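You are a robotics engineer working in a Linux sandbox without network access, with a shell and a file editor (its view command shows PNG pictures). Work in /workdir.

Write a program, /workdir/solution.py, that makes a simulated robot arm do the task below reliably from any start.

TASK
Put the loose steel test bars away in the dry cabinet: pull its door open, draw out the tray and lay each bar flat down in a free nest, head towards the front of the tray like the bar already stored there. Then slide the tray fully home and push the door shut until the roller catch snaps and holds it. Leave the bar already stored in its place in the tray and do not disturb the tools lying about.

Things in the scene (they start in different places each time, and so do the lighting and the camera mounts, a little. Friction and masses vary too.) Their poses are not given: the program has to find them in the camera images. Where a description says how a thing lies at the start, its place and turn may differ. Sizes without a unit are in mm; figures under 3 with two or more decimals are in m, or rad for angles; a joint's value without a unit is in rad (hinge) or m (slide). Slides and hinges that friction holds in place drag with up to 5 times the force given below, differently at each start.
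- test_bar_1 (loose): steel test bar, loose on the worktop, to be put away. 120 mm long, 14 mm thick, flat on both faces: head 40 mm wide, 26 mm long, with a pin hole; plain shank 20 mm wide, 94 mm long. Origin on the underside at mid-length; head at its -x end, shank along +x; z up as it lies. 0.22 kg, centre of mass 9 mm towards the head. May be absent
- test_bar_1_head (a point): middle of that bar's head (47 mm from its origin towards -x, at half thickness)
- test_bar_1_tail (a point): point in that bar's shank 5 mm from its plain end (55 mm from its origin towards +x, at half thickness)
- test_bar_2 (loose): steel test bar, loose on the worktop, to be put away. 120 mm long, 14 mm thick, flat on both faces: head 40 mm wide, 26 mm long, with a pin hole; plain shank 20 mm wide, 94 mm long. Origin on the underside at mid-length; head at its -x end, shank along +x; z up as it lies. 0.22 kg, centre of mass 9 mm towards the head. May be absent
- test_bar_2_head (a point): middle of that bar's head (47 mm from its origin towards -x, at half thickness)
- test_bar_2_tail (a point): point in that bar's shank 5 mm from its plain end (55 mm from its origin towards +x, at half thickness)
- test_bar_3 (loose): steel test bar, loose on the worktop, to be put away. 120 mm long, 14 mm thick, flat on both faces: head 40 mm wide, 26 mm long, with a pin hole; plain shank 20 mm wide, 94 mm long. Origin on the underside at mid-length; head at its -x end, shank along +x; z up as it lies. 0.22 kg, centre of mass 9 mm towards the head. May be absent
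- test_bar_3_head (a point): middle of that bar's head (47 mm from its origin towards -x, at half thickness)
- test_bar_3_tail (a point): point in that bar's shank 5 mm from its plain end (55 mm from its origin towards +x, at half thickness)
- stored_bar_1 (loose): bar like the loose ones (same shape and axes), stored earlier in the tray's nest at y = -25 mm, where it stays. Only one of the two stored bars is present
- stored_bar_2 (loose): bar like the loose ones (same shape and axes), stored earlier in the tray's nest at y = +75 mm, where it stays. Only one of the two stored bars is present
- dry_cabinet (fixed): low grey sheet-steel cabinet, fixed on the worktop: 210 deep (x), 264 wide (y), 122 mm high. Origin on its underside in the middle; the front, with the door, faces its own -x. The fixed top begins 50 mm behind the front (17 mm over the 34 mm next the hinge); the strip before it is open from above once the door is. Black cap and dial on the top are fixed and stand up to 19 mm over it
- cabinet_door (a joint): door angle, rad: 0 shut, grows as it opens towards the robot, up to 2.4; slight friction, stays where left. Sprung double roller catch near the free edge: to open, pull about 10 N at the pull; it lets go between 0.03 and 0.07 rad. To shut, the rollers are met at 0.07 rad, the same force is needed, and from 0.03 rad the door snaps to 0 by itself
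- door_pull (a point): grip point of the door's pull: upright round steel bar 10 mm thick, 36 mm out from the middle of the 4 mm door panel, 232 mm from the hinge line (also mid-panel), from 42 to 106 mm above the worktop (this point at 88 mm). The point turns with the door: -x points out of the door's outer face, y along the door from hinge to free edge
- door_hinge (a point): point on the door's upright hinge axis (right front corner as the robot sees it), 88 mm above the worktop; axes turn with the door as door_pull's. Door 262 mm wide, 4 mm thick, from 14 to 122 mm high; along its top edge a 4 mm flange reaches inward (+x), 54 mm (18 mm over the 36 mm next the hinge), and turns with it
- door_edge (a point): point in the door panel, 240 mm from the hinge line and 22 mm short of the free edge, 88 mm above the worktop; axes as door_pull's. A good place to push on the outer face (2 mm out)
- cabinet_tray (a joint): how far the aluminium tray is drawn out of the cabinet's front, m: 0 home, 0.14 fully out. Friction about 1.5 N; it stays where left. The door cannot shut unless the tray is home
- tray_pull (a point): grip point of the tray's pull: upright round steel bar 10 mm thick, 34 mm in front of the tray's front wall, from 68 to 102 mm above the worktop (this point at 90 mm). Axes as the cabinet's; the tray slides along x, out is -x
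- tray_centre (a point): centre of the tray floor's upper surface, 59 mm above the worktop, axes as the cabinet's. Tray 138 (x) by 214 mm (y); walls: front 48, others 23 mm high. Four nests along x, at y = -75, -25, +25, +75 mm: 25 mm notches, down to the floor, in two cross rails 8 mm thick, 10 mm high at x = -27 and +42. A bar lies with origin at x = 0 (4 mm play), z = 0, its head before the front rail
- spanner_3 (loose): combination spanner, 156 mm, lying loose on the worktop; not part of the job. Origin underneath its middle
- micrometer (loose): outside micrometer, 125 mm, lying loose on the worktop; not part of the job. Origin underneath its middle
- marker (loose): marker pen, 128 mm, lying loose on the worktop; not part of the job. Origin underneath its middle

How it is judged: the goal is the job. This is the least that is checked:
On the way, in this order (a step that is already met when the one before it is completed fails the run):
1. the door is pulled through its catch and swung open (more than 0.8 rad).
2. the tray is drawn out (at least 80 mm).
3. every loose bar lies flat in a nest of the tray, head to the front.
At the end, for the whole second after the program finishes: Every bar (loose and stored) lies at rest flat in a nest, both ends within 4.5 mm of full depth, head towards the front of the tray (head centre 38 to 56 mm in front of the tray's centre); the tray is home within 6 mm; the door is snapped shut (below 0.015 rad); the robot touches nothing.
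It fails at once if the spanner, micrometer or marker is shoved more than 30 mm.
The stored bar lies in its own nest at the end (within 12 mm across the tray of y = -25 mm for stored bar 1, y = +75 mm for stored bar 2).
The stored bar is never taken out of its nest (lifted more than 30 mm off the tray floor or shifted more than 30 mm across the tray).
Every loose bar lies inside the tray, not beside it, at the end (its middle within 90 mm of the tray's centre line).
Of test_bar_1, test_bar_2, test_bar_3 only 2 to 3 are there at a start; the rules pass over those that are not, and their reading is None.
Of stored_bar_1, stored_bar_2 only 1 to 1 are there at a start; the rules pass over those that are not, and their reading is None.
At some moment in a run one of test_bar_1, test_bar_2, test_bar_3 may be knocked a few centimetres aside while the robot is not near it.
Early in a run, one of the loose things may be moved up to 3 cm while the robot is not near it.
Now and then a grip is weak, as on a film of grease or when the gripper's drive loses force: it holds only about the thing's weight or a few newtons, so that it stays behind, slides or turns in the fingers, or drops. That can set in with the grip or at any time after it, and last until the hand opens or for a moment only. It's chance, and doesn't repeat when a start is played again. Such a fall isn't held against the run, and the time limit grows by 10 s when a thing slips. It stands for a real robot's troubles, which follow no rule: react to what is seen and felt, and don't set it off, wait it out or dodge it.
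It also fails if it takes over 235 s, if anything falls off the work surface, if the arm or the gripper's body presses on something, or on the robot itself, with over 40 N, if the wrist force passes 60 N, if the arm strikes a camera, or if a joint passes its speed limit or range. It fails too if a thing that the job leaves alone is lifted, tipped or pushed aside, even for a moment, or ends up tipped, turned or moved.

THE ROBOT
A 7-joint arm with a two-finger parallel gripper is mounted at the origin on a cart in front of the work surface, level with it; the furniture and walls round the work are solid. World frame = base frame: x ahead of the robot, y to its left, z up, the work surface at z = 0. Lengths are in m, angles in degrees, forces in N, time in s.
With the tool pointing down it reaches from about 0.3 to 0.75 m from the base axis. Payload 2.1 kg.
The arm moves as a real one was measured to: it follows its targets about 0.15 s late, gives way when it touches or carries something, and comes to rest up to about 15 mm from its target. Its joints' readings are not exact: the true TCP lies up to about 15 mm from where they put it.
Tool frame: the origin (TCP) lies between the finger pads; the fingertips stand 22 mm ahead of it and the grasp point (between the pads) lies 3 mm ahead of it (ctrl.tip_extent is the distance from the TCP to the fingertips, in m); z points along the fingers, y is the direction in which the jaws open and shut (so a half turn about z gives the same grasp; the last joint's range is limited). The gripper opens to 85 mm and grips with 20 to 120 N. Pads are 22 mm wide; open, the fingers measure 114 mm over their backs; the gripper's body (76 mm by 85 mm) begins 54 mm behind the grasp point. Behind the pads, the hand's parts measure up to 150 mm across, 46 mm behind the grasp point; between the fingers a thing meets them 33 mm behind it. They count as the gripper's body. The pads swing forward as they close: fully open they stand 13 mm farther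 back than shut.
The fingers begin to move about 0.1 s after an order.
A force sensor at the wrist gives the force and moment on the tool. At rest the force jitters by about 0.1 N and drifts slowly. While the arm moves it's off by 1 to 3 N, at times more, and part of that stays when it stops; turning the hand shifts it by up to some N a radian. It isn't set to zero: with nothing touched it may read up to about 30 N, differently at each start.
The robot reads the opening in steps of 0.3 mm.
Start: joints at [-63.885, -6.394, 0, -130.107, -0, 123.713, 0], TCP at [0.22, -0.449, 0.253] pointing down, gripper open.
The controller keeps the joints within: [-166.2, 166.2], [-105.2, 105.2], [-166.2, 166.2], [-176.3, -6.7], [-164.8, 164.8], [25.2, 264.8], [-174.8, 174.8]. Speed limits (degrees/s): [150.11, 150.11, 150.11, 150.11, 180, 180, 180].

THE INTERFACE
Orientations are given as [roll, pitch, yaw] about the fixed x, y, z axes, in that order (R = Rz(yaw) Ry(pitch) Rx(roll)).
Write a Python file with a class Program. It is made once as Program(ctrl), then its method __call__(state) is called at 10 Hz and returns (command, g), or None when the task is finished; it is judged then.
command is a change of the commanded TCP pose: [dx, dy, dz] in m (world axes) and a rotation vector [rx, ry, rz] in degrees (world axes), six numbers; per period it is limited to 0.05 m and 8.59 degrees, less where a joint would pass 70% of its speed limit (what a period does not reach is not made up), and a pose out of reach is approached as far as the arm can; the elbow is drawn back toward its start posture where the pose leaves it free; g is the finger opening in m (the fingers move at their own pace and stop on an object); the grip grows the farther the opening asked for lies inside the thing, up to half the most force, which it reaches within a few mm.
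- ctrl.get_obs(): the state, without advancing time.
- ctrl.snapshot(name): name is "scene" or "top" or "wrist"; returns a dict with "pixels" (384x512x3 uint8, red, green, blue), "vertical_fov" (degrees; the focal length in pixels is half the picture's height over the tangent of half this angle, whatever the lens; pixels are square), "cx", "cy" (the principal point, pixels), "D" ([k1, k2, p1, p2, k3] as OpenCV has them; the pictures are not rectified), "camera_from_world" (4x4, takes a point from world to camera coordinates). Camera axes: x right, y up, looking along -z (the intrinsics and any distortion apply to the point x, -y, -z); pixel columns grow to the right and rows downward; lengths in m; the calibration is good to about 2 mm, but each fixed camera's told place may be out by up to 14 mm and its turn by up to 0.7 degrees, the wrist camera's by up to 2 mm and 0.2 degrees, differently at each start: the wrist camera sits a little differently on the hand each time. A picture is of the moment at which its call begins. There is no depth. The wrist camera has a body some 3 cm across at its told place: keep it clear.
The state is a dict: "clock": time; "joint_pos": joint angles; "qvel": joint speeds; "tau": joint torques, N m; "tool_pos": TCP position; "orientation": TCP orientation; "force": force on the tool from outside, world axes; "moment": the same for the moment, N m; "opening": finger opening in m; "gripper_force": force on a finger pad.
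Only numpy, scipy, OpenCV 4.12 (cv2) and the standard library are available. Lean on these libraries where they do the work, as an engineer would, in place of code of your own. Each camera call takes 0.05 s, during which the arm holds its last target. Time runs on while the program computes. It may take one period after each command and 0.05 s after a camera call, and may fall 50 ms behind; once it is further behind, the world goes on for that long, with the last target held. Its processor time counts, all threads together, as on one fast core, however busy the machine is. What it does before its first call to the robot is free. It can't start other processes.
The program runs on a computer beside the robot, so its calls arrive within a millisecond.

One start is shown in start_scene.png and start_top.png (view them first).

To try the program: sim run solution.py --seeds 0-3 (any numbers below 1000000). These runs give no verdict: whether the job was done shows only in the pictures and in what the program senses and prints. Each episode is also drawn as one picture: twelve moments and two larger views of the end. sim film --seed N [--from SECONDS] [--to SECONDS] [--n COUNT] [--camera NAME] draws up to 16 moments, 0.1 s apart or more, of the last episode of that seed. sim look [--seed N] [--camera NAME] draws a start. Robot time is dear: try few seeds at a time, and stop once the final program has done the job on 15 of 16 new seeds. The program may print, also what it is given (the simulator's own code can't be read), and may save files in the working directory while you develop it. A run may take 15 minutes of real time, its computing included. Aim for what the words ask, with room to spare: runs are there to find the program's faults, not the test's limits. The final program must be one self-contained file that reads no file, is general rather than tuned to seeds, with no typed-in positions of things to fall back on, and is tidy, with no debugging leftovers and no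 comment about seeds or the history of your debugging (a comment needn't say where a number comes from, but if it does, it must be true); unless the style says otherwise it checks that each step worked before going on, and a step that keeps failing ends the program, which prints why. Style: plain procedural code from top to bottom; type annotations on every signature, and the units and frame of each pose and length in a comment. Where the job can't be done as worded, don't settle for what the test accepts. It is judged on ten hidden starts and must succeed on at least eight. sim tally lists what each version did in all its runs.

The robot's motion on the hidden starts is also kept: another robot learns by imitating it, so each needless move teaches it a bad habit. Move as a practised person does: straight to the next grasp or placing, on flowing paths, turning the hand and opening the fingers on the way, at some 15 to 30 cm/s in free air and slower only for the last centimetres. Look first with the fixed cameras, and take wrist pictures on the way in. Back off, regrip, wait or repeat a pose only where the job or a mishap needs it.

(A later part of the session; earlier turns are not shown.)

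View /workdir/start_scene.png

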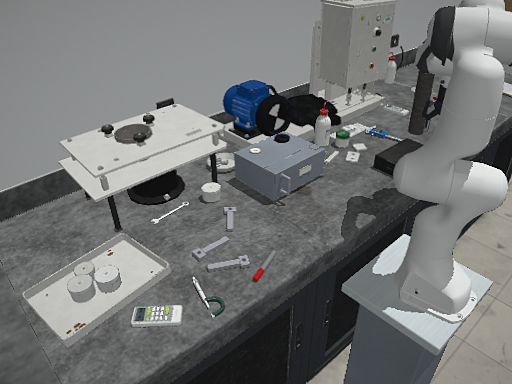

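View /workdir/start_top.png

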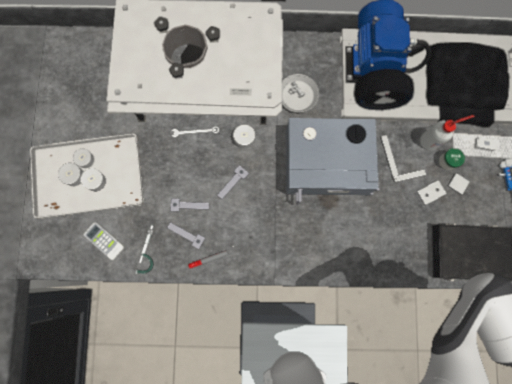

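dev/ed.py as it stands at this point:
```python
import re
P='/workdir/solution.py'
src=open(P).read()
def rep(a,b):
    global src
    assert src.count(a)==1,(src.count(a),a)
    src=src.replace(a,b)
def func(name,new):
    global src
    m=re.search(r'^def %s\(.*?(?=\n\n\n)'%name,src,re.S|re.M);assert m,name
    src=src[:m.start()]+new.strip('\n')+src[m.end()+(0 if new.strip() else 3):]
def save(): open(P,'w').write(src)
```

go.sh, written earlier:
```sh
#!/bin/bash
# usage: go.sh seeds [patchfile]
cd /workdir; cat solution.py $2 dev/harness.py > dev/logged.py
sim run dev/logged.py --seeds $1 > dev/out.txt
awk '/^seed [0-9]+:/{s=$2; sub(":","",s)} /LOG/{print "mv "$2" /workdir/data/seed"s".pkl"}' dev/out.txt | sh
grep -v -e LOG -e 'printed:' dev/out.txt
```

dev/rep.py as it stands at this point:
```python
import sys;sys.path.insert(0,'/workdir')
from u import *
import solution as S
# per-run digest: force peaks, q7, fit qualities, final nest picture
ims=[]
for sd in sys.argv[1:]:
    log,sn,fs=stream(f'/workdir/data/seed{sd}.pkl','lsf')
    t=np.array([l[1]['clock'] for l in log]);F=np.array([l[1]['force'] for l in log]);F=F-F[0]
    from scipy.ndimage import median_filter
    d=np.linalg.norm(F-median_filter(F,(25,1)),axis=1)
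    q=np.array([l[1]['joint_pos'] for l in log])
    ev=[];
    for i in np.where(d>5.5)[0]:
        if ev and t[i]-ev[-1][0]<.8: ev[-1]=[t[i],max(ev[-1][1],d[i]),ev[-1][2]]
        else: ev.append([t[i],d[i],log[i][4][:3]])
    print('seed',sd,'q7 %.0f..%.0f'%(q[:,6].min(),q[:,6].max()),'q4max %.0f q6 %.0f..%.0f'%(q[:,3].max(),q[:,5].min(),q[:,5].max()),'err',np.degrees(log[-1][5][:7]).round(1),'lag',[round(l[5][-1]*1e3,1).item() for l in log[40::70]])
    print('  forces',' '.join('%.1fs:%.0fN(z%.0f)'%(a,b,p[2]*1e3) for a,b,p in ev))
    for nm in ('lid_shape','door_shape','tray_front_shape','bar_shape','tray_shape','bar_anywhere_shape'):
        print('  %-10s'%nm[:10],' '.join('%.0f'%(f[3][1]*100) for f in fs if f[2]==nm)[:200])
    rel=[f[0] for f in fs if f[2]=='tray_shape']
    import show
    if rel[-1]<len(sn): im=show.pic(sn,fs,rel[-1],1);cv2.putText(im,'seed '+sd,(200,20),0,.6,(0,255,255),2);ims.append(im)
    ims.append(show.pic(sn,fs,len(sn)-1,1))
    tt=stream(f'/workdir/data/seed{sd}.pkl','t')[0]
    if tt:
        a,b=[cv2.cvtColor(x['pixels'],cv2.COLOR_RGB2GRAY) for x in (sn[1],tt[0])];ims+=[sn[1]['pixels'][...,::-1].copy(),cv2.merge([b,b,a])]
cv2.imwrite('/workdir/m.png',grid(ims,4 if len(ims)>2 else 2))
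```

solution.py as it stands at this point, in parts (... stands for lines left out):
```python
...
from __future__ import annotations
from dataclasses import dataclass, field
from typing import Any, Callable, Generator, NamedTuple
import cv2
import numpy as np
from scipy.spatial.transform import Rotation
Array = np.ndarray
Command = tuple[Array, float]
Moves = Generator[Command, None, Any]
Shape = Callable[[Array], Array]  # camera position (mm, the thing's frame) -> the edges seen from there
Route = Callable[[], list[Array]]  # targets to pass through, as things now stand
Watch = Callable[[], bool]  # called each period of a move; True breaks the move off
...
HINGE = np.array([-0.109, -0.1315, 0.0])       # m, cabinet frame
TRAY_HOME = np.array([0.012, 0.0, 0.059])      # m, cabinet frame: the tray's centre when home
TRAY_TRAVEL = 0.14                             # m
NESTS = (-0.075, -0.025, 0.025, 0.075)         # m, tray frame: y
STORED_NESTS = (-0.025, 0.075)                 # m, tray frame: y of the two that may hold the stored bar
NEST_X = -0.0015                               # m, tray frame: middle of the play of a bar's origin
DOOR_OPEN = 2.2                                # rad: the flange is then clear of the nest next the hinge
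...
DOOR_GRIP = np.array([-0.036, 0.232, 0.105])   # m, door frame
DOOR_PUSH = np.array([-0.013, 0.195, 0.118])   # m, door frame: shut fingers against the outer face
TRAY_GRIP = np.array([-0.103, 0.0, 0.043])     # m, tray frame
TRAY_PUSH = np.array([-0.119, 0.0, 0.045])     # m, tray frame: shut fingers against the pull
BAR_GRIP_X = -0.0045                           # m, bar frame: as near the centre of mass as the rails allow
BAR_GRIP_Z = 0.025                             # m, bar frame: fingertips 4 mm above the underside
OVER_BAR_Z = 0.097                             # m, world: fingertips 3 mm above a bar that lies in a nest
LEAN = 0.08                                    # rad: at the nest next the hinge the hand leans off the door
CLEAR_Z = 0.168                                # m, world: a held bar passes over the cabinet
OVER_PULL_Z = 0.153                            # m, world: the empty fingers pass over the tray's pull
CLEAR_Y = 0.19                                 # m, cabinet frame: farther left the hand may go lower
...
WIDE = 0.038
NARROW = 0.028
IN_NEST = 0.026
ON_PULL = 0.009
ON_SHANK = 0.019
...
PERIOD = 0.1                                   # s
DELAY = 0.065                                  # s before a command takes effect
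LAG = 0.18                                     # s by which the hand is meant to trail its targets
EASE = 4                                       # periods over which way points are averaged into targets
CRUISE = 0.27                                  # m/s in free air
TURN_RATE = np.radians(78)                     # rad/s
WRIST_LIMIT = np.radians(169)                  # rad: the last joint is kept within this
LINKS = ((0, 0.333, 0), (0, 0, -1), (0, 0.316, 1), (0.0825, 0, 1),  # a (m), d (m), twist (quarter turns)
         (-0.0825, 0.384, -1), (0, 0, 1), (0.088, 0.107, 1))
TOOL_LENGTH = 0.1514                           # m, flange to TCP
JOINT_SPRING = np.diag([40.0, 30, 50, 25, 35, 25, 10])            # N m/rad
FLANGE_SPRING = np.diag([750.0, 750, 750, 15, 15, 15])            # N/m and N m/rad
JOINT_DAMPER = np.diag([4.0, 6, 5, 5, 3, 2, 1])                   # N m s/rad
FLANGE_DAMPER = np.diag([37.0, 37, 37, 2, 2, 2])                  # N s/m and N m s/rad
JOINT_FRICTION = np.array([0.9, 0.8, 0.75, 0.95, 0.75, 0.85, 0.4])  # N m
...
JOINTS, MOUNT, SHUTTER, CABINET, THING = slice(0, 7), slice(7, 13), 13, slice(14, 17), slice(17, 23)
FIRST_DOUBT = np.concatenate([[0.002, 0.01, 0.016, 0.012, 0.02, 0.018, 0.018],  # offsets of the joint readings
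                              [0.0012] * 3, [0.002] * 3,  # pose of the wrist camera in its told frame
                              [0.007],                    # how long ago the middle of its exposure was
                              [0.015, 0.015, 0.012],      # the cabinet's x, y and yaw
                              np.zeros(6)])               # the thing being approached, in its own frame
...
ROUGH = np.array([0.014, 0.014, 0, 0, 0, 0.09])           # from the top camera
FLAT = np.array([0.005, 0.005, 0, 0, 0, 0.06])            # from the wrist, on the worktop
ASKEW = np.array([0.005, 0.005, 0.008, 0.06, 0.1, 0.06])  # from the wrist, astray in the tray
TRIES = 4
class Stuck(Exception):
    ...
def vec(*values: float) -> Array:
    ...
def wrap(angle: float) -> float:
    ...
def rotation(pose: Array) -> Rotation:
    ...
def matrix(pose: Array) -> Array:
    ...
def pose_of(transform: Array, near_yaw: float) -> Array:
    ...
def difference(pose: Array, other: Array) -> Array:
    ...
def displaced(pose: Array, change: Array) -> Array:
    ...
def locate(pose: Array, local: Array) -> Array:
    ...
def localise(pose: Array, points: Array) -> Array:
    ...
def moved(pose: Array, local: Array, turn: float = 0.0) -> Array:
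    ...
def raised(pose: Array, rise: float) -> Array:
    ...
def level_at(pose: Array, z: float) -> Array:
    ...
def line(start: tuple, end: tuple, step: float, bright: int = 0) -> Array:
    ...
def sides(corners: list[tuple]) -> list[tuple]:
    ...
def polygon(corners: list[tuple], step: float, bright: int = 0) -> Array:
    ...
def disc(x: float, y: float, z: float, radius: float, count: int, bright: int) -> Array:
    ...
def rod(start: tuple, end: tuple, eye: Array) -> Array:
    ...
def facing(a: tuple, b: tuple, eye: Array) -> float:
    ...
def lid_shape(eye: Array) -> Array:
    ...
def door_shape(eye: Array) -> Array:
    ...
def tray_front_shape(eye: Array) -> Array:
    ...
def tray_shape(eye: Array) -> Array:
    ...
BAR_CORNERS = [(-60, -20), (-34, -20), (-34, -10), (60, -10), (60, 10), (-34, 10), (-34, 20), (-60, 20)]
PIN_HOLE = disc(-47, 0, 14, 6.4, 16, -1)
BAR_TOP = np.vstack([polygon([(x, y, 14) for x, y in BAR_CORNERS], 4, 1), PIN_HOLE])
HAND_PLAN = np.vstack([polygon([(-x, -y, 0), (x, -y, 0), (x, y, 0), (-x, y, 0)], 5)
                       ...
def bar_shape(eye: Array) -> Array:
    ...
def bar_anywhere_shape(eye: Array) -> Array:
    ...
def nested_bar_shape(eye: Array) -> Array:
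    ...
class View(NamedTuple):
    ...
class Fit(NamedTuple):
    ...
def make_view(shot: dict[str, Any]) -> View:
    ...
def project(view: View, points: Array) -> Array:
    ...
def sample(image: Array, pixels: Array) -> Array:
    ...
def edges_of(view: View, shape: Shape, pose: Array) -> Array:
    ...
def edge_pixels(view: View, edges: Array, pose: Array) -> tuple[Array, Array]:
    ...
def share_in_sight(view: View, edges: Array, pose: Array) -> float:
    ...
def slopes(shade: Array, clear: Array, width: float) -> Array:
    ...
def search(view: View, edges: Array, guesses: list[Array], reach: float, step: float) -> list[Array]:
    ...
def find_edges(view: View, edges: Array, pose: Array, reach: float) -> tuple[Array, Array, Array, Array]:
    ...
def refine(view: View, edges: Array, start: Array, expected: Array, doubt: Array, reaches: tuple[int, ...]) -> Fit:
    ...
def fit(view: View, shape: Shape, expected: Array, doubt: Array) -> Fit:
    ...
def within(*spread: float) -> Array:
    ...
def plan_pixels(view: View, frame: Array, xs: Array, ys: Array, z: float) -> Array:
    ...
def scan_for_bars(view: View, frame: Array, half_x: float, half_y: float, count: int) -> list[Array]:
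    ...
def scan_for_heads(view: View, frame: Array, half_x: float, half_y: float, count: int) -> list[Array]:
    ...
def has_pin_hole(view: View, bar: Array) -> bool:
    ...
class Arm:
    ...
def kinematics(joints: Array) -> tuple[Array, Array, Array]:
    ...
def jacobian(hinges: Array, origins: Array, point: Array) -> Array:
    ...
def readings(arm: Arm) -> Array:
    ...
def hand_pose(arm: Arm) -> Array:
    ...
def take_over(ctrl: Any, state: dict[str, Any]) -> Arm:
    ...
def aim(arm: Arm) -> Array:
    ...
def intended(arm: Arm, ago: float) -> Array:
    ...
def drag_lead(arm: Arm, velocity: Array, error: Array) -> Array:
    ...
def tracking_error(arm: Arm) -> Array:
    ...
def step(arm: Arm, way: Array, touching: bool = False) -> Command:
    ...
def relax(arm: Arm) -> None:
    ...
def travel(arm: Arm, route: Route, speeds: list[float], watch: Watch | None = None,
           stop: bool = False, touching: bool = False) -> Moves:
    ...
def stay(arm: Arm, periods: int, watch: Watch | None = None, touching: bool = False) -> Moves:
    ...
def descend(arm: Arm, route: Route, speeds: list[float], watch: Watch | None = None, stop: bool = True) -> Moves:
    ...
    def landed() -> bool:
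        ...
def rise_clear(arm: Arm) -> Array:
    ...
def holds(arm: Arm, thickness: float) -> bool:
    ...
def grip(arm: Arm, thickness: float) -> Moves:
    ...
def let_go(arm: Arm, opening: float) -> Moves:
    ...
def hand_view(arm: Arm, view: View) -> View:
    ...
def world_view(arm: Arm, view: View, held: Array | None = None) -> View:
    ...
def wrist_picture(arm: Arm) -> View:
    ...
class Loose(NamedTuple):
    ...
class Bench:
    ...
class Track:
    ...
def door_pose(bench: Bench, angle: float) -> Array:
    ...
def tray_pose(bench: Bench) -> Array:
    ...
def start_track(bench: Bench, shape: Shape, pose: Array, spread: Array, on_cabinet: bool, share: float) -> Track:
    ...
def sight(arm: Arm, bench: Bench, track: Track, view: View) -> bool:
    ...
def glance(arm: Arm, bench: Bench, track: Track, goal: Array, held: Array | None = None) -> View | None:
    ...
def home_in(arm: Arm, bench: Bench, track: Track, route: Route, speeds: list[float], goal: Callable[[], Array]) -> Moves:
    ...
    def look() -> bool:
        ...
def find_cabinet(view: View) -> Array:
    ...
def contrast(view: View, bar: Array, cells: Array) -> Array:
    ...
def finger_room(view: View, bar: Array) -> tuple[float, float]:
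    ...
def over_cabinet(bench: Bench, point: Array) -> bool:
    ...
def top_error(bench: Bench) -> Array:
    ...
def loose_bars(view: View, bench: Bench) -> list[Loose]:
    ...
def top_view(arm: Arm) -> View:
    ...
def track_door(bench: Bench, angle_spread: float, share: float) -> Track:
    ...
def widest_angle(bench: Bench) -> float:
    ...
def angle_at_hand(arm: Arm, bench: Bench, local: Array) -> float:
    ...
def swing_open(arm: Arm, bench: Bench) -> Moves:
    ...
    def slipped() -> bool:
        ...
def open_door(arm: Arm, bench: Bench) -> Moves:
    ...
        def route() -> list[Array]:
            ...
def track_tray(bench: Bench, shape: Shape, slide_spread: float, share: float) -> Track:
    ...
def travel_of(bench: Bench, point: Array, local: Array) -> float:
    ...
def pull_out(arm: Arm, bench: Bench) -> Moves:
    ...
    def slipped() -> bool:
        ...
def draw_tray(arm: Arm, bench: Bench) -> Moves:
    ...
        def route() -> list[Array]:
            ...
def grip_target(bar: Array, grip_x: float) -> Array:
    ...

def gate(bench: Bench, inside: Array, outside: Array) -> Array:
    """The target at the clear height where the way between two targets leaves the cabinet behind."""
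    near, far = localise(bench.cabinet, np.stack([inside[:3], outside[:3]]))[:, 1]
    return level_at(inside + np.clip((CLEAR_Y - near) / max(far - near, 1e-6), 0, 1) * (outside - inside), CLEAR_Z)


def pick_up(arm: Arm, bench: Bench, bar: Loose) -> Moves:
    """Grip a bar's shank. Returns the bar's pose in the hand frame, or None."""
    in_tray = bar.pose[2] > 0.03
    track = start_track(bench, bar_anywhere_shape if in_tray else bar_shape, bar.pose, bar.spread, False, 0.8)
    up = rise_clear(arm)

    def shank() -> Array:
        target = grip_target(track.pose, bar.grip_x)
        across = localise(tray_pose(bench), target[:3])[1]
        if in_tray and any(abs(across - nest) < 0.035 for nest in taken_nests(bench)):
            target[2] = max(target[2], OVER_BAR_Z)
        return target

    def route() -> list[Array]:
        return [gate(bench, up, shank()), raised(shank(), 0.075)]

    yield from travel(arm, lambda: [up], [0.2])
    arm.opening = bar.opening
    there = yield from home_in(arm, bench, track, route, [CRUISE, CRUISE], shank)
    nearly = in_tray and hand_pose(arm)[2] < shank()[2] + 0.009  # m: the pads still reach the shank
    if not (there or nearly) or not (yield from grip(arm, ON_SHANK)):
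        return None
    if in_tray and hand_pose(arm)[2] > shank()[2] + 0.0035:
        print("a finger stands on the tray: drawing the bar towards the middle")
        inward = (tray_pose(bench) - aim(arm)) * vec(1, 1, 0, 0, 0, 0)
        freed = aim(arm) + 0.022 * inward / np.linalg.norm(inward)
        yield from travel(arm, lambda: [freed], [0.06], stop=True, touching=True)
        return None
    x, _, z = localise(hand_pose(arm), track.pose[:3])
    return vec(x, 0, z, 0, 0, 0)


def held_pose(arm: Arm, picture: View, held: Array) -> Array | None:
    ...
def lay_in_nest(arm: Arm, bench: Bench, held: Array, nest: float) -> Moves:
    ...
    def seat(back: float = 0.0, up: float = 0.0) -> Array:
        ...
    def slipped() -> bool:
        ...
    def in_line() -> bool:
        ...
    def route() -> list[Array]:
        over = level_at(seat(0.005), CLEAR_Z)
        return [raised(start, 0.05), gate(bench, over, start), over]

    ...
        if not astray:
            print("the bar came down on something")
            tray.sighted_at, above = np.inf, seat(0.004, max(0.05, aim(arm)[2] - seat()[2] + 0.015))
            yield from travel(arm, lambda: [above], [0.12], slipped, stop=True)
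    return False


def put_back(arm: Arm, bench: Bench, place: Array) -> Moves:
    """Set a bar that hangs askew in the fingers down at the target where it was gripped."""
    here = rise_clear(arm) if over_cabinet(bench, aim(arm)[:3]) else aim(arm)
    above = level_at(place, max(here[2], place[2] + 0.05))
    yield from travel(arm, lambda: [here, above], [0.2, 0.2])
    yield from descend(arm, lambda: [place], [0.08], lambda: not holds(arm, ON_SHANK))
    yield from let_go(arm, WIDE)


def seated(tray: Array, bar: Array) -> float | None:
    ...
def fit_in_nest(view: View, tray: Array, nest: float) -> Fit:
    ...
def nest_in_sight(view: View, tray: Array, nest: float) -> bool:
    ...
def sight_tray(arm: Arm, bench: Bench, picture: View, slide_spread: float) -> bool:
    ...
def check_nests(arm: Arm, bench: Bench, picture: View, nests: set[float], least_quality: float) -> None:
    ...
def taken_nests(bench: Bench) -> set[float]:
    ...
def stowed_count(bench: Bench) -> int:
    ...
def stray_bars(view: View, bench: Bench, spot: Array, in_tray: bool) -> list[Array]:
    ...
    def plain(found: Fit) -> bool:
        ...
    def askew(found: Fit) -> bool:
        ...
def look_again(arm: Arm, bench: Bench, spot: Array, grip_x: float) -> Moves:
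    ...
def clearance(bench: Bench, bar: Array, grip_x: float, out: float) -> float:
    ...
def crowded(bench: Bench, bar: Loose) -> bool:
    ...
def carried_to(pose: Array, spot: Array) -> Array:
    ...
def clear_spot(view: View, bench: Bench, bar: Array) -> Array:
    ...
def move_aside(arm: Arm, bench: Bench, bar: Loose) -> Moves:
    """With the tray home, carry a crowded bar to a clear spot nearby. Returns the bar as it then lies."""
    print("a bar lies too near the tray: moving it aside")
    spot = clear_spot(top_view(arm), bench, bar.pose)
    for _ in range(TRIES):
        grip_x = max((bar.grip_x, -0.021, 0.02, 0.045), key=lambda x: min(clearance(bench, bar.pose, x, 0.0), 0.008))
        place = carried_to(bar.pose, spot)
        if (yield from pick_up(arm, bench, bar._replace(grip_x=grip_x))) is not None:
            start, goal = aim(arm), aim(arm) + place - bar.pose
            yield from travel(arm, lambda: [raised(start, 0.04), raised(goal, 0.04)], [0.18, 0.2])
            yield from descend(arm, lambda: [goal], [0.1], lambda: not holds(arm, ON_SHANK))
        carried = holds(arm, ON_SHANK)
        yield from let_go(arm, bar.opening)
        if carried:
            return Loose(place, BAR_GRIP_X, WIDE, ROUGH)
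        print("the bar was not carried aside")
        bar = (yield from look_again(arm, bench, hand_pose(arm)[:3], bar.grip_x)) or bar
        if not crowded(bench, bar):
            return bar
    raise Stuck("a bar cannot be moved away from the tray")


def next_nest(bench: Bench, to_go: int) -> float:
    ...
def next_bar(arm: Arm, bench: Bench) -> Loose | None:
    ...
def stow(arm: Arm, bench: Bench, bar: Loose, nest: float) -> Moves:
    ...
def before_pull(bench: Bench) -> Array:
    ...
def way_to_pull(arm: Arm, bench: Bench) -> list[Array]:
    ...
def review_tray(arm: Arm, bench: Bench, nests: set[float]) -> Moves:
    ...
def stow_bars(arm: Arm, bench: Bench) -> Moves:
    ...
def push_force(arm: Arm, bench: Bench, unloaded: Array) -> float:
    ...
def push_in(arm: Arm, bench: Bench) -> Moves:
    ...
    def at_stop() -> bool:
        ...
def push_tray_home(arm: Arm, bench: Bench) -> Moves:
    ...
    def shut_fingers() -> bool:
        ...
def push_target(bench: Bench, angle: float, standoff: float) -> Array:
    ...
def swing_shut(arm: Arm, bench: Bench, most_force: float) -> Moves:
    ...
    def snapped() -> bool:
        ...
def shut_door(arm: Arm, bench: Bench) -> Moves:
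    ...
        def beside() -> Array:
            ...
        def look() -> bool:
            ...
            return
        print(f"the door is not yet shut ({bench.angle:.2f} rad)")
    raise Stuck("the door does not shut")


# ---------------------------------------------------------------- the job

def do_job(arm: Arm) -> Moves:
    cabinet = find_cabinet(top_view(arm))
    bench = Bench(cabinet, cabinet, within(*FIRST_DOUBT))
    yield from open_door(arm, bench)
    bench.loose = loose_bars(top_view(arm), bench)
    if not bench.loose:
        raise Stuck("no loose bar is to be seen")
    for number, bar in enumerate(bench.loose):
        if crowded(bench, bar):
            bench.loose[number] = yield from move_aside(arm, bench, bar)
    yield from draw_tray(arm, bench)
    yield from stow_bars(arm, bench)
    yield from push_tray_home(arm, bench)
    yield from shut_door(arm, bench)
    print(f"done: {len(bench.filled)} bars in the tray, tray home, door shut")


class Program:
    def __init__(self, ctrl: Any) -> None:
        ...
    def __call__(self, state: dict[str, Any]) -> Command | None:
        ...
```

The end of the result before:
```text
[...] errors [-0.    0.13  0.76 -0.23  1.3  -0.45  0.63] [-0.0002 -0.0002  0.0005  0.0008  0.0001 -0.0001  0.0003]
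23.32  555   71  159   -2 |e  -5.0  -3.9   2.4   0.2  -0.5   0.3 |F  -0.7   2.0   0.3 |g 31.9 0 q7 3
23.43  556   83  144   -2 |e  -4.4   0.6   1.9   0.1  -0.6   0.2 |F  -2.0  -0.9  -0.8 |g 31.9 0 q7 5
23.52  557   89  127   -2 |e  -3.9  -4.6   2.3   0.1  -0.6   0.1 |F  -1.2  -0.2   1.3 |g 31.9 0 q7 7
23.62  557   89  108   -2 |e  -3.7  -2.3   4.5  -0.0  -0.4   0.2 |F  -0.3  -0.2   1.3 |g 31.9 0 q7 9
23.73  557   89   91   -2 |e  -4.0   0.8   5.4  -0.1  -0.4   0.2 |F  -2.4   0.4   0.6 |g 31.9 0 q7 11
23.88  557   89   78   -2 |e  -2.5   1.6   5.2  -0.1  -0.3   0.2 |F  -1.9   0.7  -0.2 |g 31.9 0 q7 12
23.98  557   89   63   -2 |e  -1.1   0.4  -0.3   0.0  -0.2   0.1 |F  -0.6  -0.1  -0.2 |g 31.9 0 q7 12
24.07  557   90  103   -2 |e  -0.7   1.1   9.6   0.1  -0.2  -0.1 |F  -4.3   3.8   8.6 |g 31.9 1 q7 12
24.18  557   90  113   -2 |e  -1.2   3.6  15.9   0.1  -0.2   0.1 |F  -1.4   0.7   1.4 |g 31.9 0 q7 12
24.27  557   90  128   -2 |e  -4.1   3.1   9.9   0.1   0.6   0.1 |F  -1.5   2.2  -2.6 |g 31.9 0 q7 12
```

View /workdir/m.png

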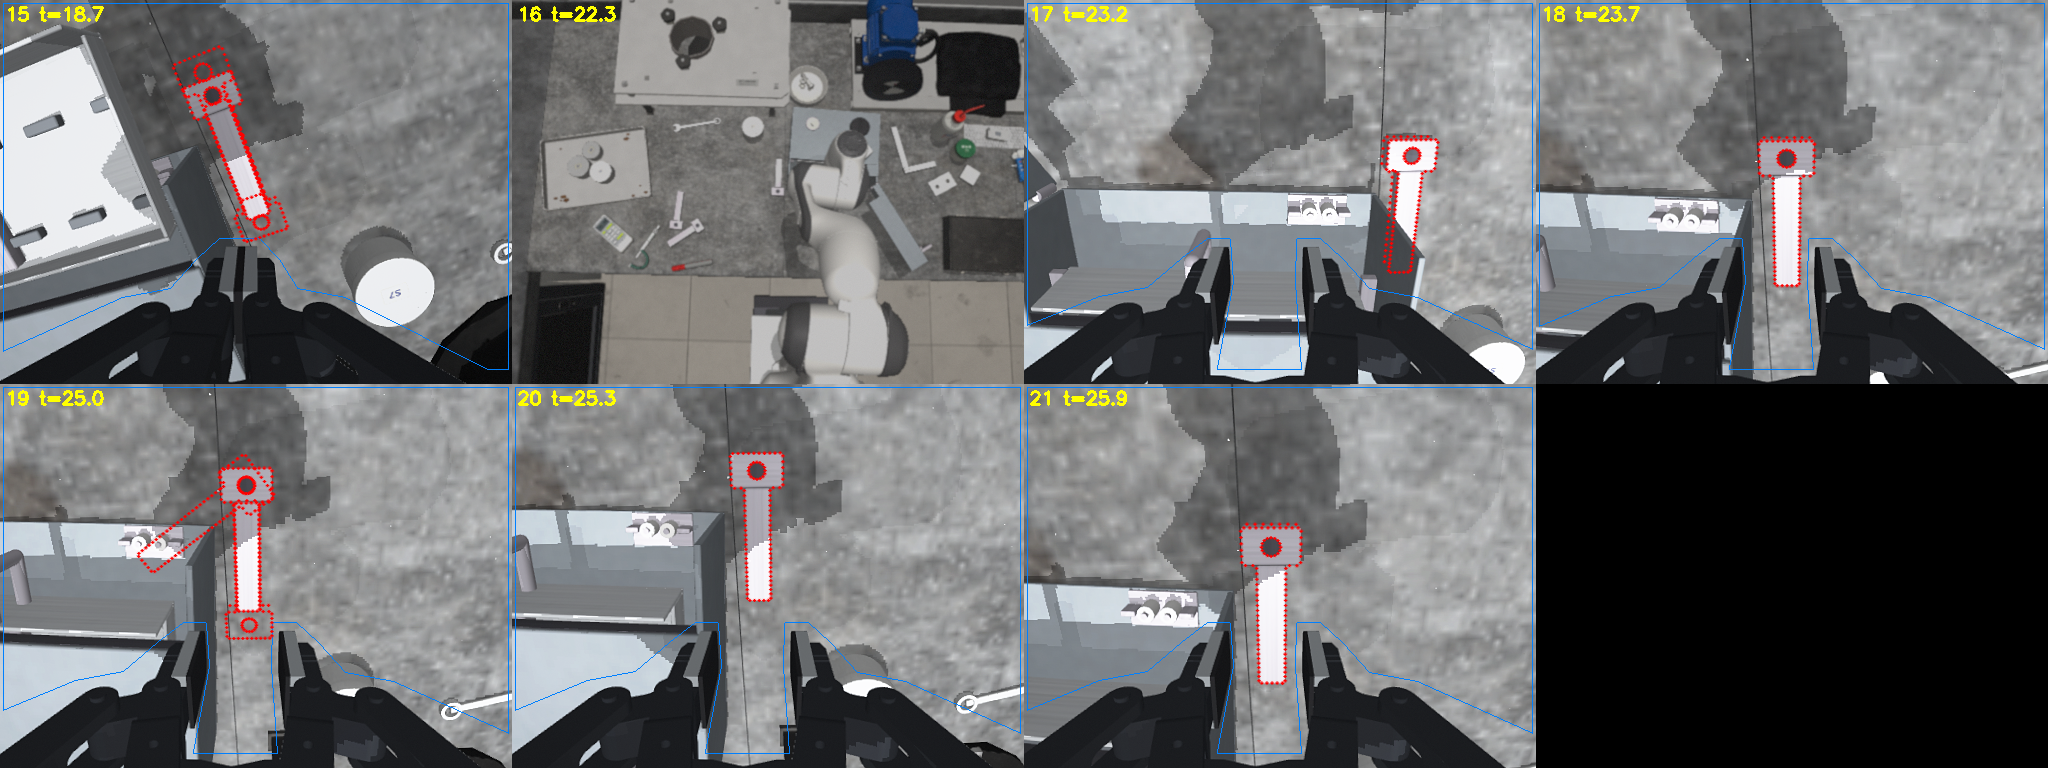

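```bash
cd /workdir/dev && cat > e41.py <<'E'
from ed import *
rep('''        over = level_at(seat(0.005), CLEAR_Z)
        return [raised(start, 0.05), gate(bench, over, start), over]
''','''        over = level_at(seat(0.005), CLEAR_Z)
        return [raised(start, 0.05), before_corner(bench, gate(bench, over, start)), over]
''')
rep('''def pick_up(''','''def before_corner(bench: Bench, target: Array) -> Array:
    """The target brought forward, if need be, so that a bar is carried round the cabinet and not over it."""
    x, y, z = localise(bench.cabinet, target[:3])
    return vec(*locate(bench.cabinet, vec(min(x, CLEAR_X), y, z)), *target[3:])


def pick_up(''')
rep('''CLEAR_Y = ''','''CLEAR_X = -0.145                               # m, cabinet frame: a bar is carried in from no farther back
CLEAR_Y = ''')
rep('''        place = carried_to(bar.pose, spot)
''','''        if clearance(bench, bar.pose, grip_x, 0.0) < -0.012:
            raise Stuck("a bar lies too near the cabinet for the hand to reach")
        place = carried_to(bar.pose, spot)
''')
rep('''    x, y, z = localise(bench.cabinet, target[:3])
    return vec(*locate(bench.cabinet, vec(min(x, CLEAR_X), y, z)), *target[3:])''','''    x, y, z = localise(bench.cabinet, target[:3])
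    return target if y < 0.12 else vec(*locate(bench.cabinet, vec(min(x, CLEAR_X), y, z)), *target[3:])''')
save()
E
python3 e41.py; sed -i 's/    if rel\[-1\]<len(sn):/    if rel and rel[-1]<len(sn):/' rep.py; ./go.sh 6 dev/pa.py; python3 rep.py 104 6 | grep -e seed -e forces
```

View /workdir/m.png

```text
seed 6: ran (68.93 s, 0.28 s of it while the program computed)
  peaks (forces smoothed over 0.04 s; joint_speed as a share of its limit): {'wrist_N': 24.14, 'joint_speed': 0.59}
    17.8 inject side
    17.9 a bar went astray
    22.3 a bar lies too near the tray: moving it aside
    35.7 inject side
    35.9 a bar went astray
    67.5 done: 4 bars in the tray, tray home, door shut
seed 6 drawn, picture: /workdir/pics/film_51_6.png
1 run
seed 104 q7 -159..127 q4max -104 q6 124..157 err [-0.   0.3  0.6 -0.1  1.5 -0.2  0.2] lag [-1.5, 0.8, 0.3, 0.9, 1.1, 1.4, 1.5]
  forces 4.8s:16N(z104) 6.2s:10N(z103) 17.3s:10N(z102) 19.2s:7N(z102) 43.5s:11N(z105) 48.9s:24N(z117)
seed 6 q7 -170..70 q4max -109 q6 124..155 err [-0.   0.2  0.7 -0.3  1.6 -0.2  0.3] lag [-1.5, -0.6, -0.2, 0.8, 2.3, 2.3, 2.5, 2.5, 2.5]
  forces 4.7s:16N(z104) 5.9s:10N(z104) 11.2s:14N(z103) 12.8s:6N(z103) 22.2s:7N(z105) 24.9s:19N(z25) 26.4s:52N(z25) 31.4s:7N(z102) 38.6s:17N(z24) 61.3s:9N(z106) 66.7s:21N(z117)
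```

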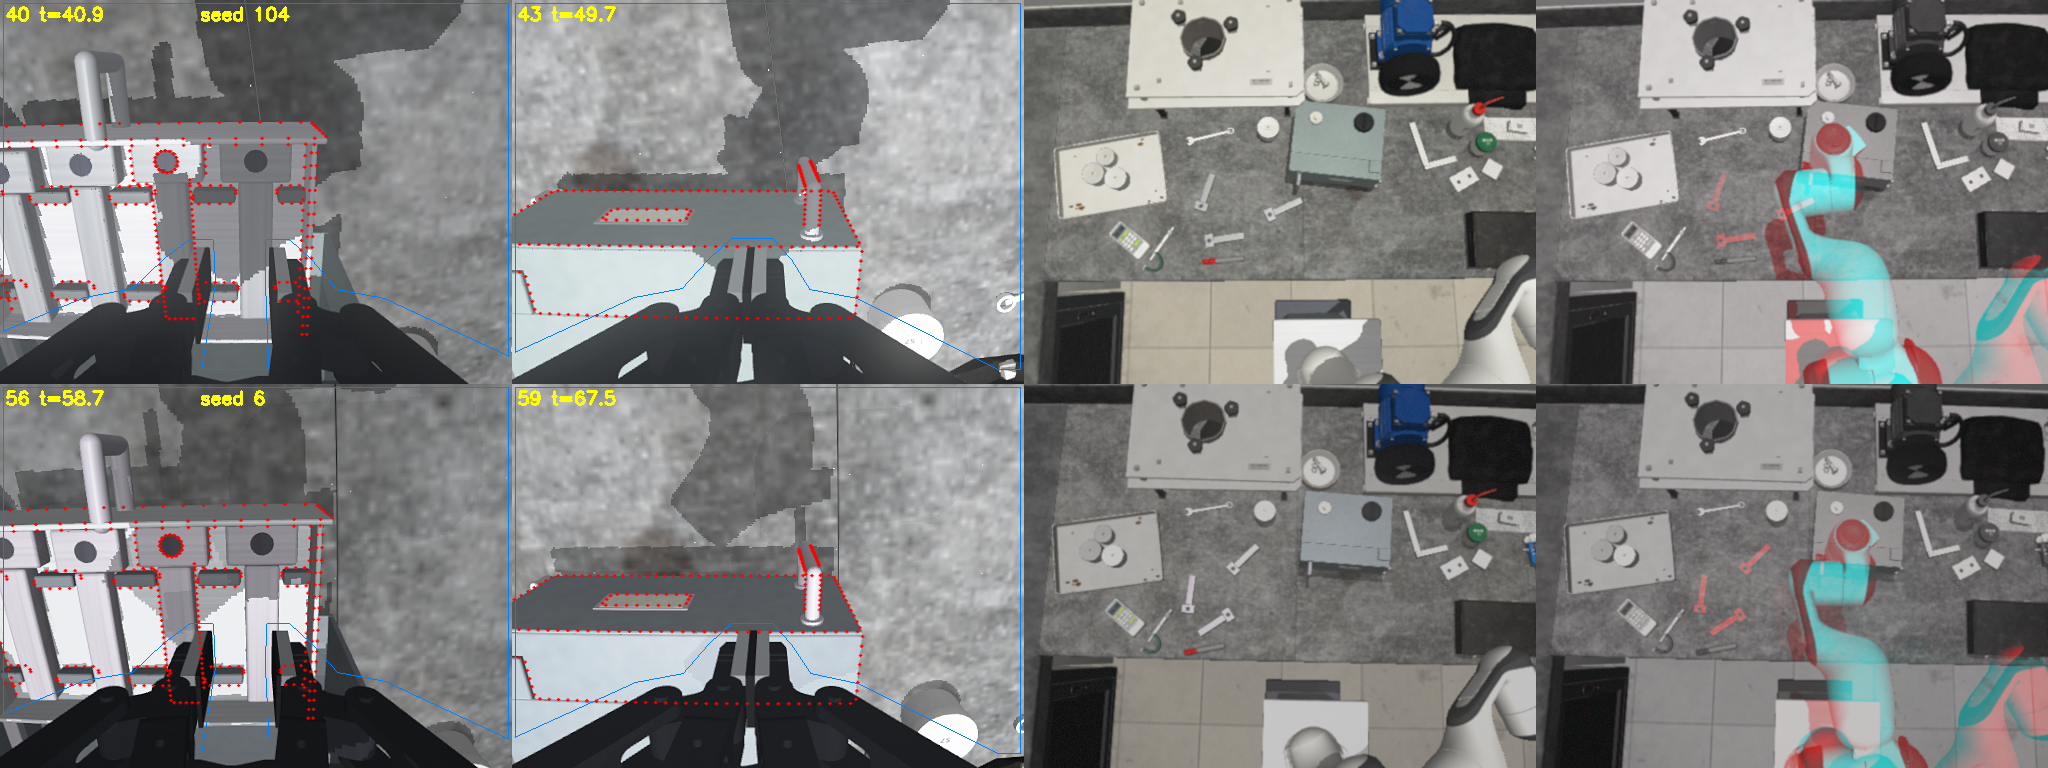

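```bash
cd /workdir/dev && cat > e42.py <<'E'
from ed import *
rep('''def put_back(''','''def set_down(arm: Arm, place: Array) -> Moves:
    """Lower a held bar gently, to the target at which it rests."""
    route = [raised(place, 0.014), raised(place, 0.001)]
    yield from descend(arm, lambda: route, [0.12, 0.05], lambda: not holds(arm, ON_SHANK))


def put_back(''')
rep("    yield from descend(arm, lambda: [place], [0.08], lambda: not holds(arm, ON_SHANK))\n","    yield from set_down(arm, place)\n")
rep("            yield from descend(arm, lambda: [goal], [0.1], lambda: not holds(arm, ON_SHANK))\n","            yield from set_down(arm, goal)\n")
rep('''def do_job(arm: Arm) -> Moves:
''','''def do_job(arm: Arm) -> Moves:
    """The whole job, step by step."""
''')
save()
E
python3 e42.py; cd ..; python3 - <<'E'
import ast,re
src=open('/workdir/solution.py').read();t=ast.parse(src)
for n in ast.walk(t):
    if isinstance(n,ast.FunctionDef):
        if n.returns is None or any(a.annotation is None for a in n.args.args if a.arg!='self'): print('untyped',n.name)
        if len(re.findall(r'\b'+n.name+r'\b',src))<2 and n.name[0]!='_': print('unused',n.name)
print(re.findall(r'(?i)seed|debug|todo|open\(',src), max(map(len,src.splitlines())), src.count('\n'))
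E
sed -n 1,100p solution.py | grep -n -e FIRST_DOUBT -A7; md5sum solution.py; sim run solution.py --seeds 200-203 | tee dev/v1.txt
```

```text
['open(', 'open('] 122 1488
83:FIRST_DOUBT = np.concatenate([[0.002, 0.01, 0.016, 0.012, 0.02, 0.018, 0.018],  # offsets of the joint readings
84-                              [0.0012] * 3, [0.002] * 3,  # pose of the wrist camera in its told frame
85-                              [0.007],                    # how long ago the middle of its exposure was
86-                              [0.015, 0.015, 0.012],      # the cabinet's x, y and yaw
87-                              np.zeros(6)])               # the thing being approached, in its own frame
88-
89-# How far out a bar's pose may be before the hand makes for it (m, rad; bar frame)
90-ROUGH = np.array([0.014, 0.014, 0, 0, 0, 0.09])           # from the top camera
fb3a26e8be8f60cfdb48bb35ad42fdc0  solution.py
seed 200: ran (44.97 s, 0.12 s of it while the program computed)
  peaks (forces smoothed over 0.04 s; joint_speed as a share of its limit): {'wrist_N': 25.82, 'joint_speed': 0.59}
  printed:
    done: 4 bars in the tray, tray home, door shut
seed 201: ran (54.12 s, 0.07 s of it while the program computed)
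  peaks (forces smoothed over 0.04 s; joint_speed as a share of its limit): {'wrist_N': 24.69, 'joint_speed': 0.59}
  printed:
    a bar lies too near the tray: moving it aside
    done: 3 bars in the tray, tray home, door shut
seed 202: ran (49.35 s, 0.2 s of it while the program computed)
  peaks (forces smoothed over 0.04 s; joint_speed as a share of its limit): {'wrist_N': 23.52, 'joint_speed': 0.59}
  printed:
    a bar went astray
    done: 4 bars in the tray, tray home, door shut
seed 203: ran (41.98 s, 0.17 s of it while the program computed)
  peaks (forces smoothed over 0.04 s; joint_speed as a share of its limit): {'wrist_N': 25.04, 'joint_speed': 0.6}
  printed:
    done: 3 bars in the tray, tray home, door shut
seed 200 drawn, picture: /workdir/pics/film_55_200.png
seed 201 drawn, picture: /workdir/pics/film_55_201.png
seed 202 drawn, picture: /workdir/pics/film_55_202.png
seed 203 drawn, picture: /workdir/pics/film_55_203.png
4 run
```

```bash
cd /workdir && md5sum solution.py && sim film --seed 200 --from 34.4 --to 35.0 --n 2 --camera wrist; sim film --seed 200 --from 0 --to 44.9 --n 2 --camera top; python3 -c "
import cv2,glob,os
for f in sorted(glob.glob('pics/part*_200.png'),key=os.path.getmtime): print(f,cv2.imread(f).shape)"
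```

```text
fb3a26e8be8f60cfdb48bb35ad42fdc0  solution.py
picture: /workdir/pics/part_4_200.png
picture: /workdir/pics/part_5_200.png
pics/part_4_200.png (450, 1200, 3)
pics/part_5_200.png (450, 1200, 3)
```

```bash
cd /workdir && cat > dev/verify.py <<'E'
import re,sys,subprocess,cv2,numpy as np
txt=open(sys.argv[1]).read();rows=[]
def film(s,a,b,cam):
    o=subprocess.run(f'sim film --seed {s} --from {a:.2f} --to {b:.2f} --n 2 --camera {cam}',shell=True,capture_output=True,text=True,cwd='/workdir').stdout
    im=cv2.imread(re.search(r'picture: (\S+)',o).group(1));return im[:,:600],im[:,600:]
for s,T in re.findall(r'seed (\d+): \w+ \(([\d.]+) s',txt):
    T=float(T);w,e=film(s,T-10.35,T-.1,'wrist');a,b=film(s,0,T-.1,'top')
    ga,gb=[cv2.cvtColor(x,cv2.COLOR_BGR2GRAY) for x in (a,b)];w=w.copy();cv2.putText(w,s,(250,25),0,.9,(0,255,255),2)
    rows.append(np.hstack([w,e,cv2.merge([gb,gb,ga])]))
cv2.imwrite('/workdir/m.png',np.vstack(rows))
E
python3 dev/verify.py dev/v1.txt
```

View /workdir/m.png

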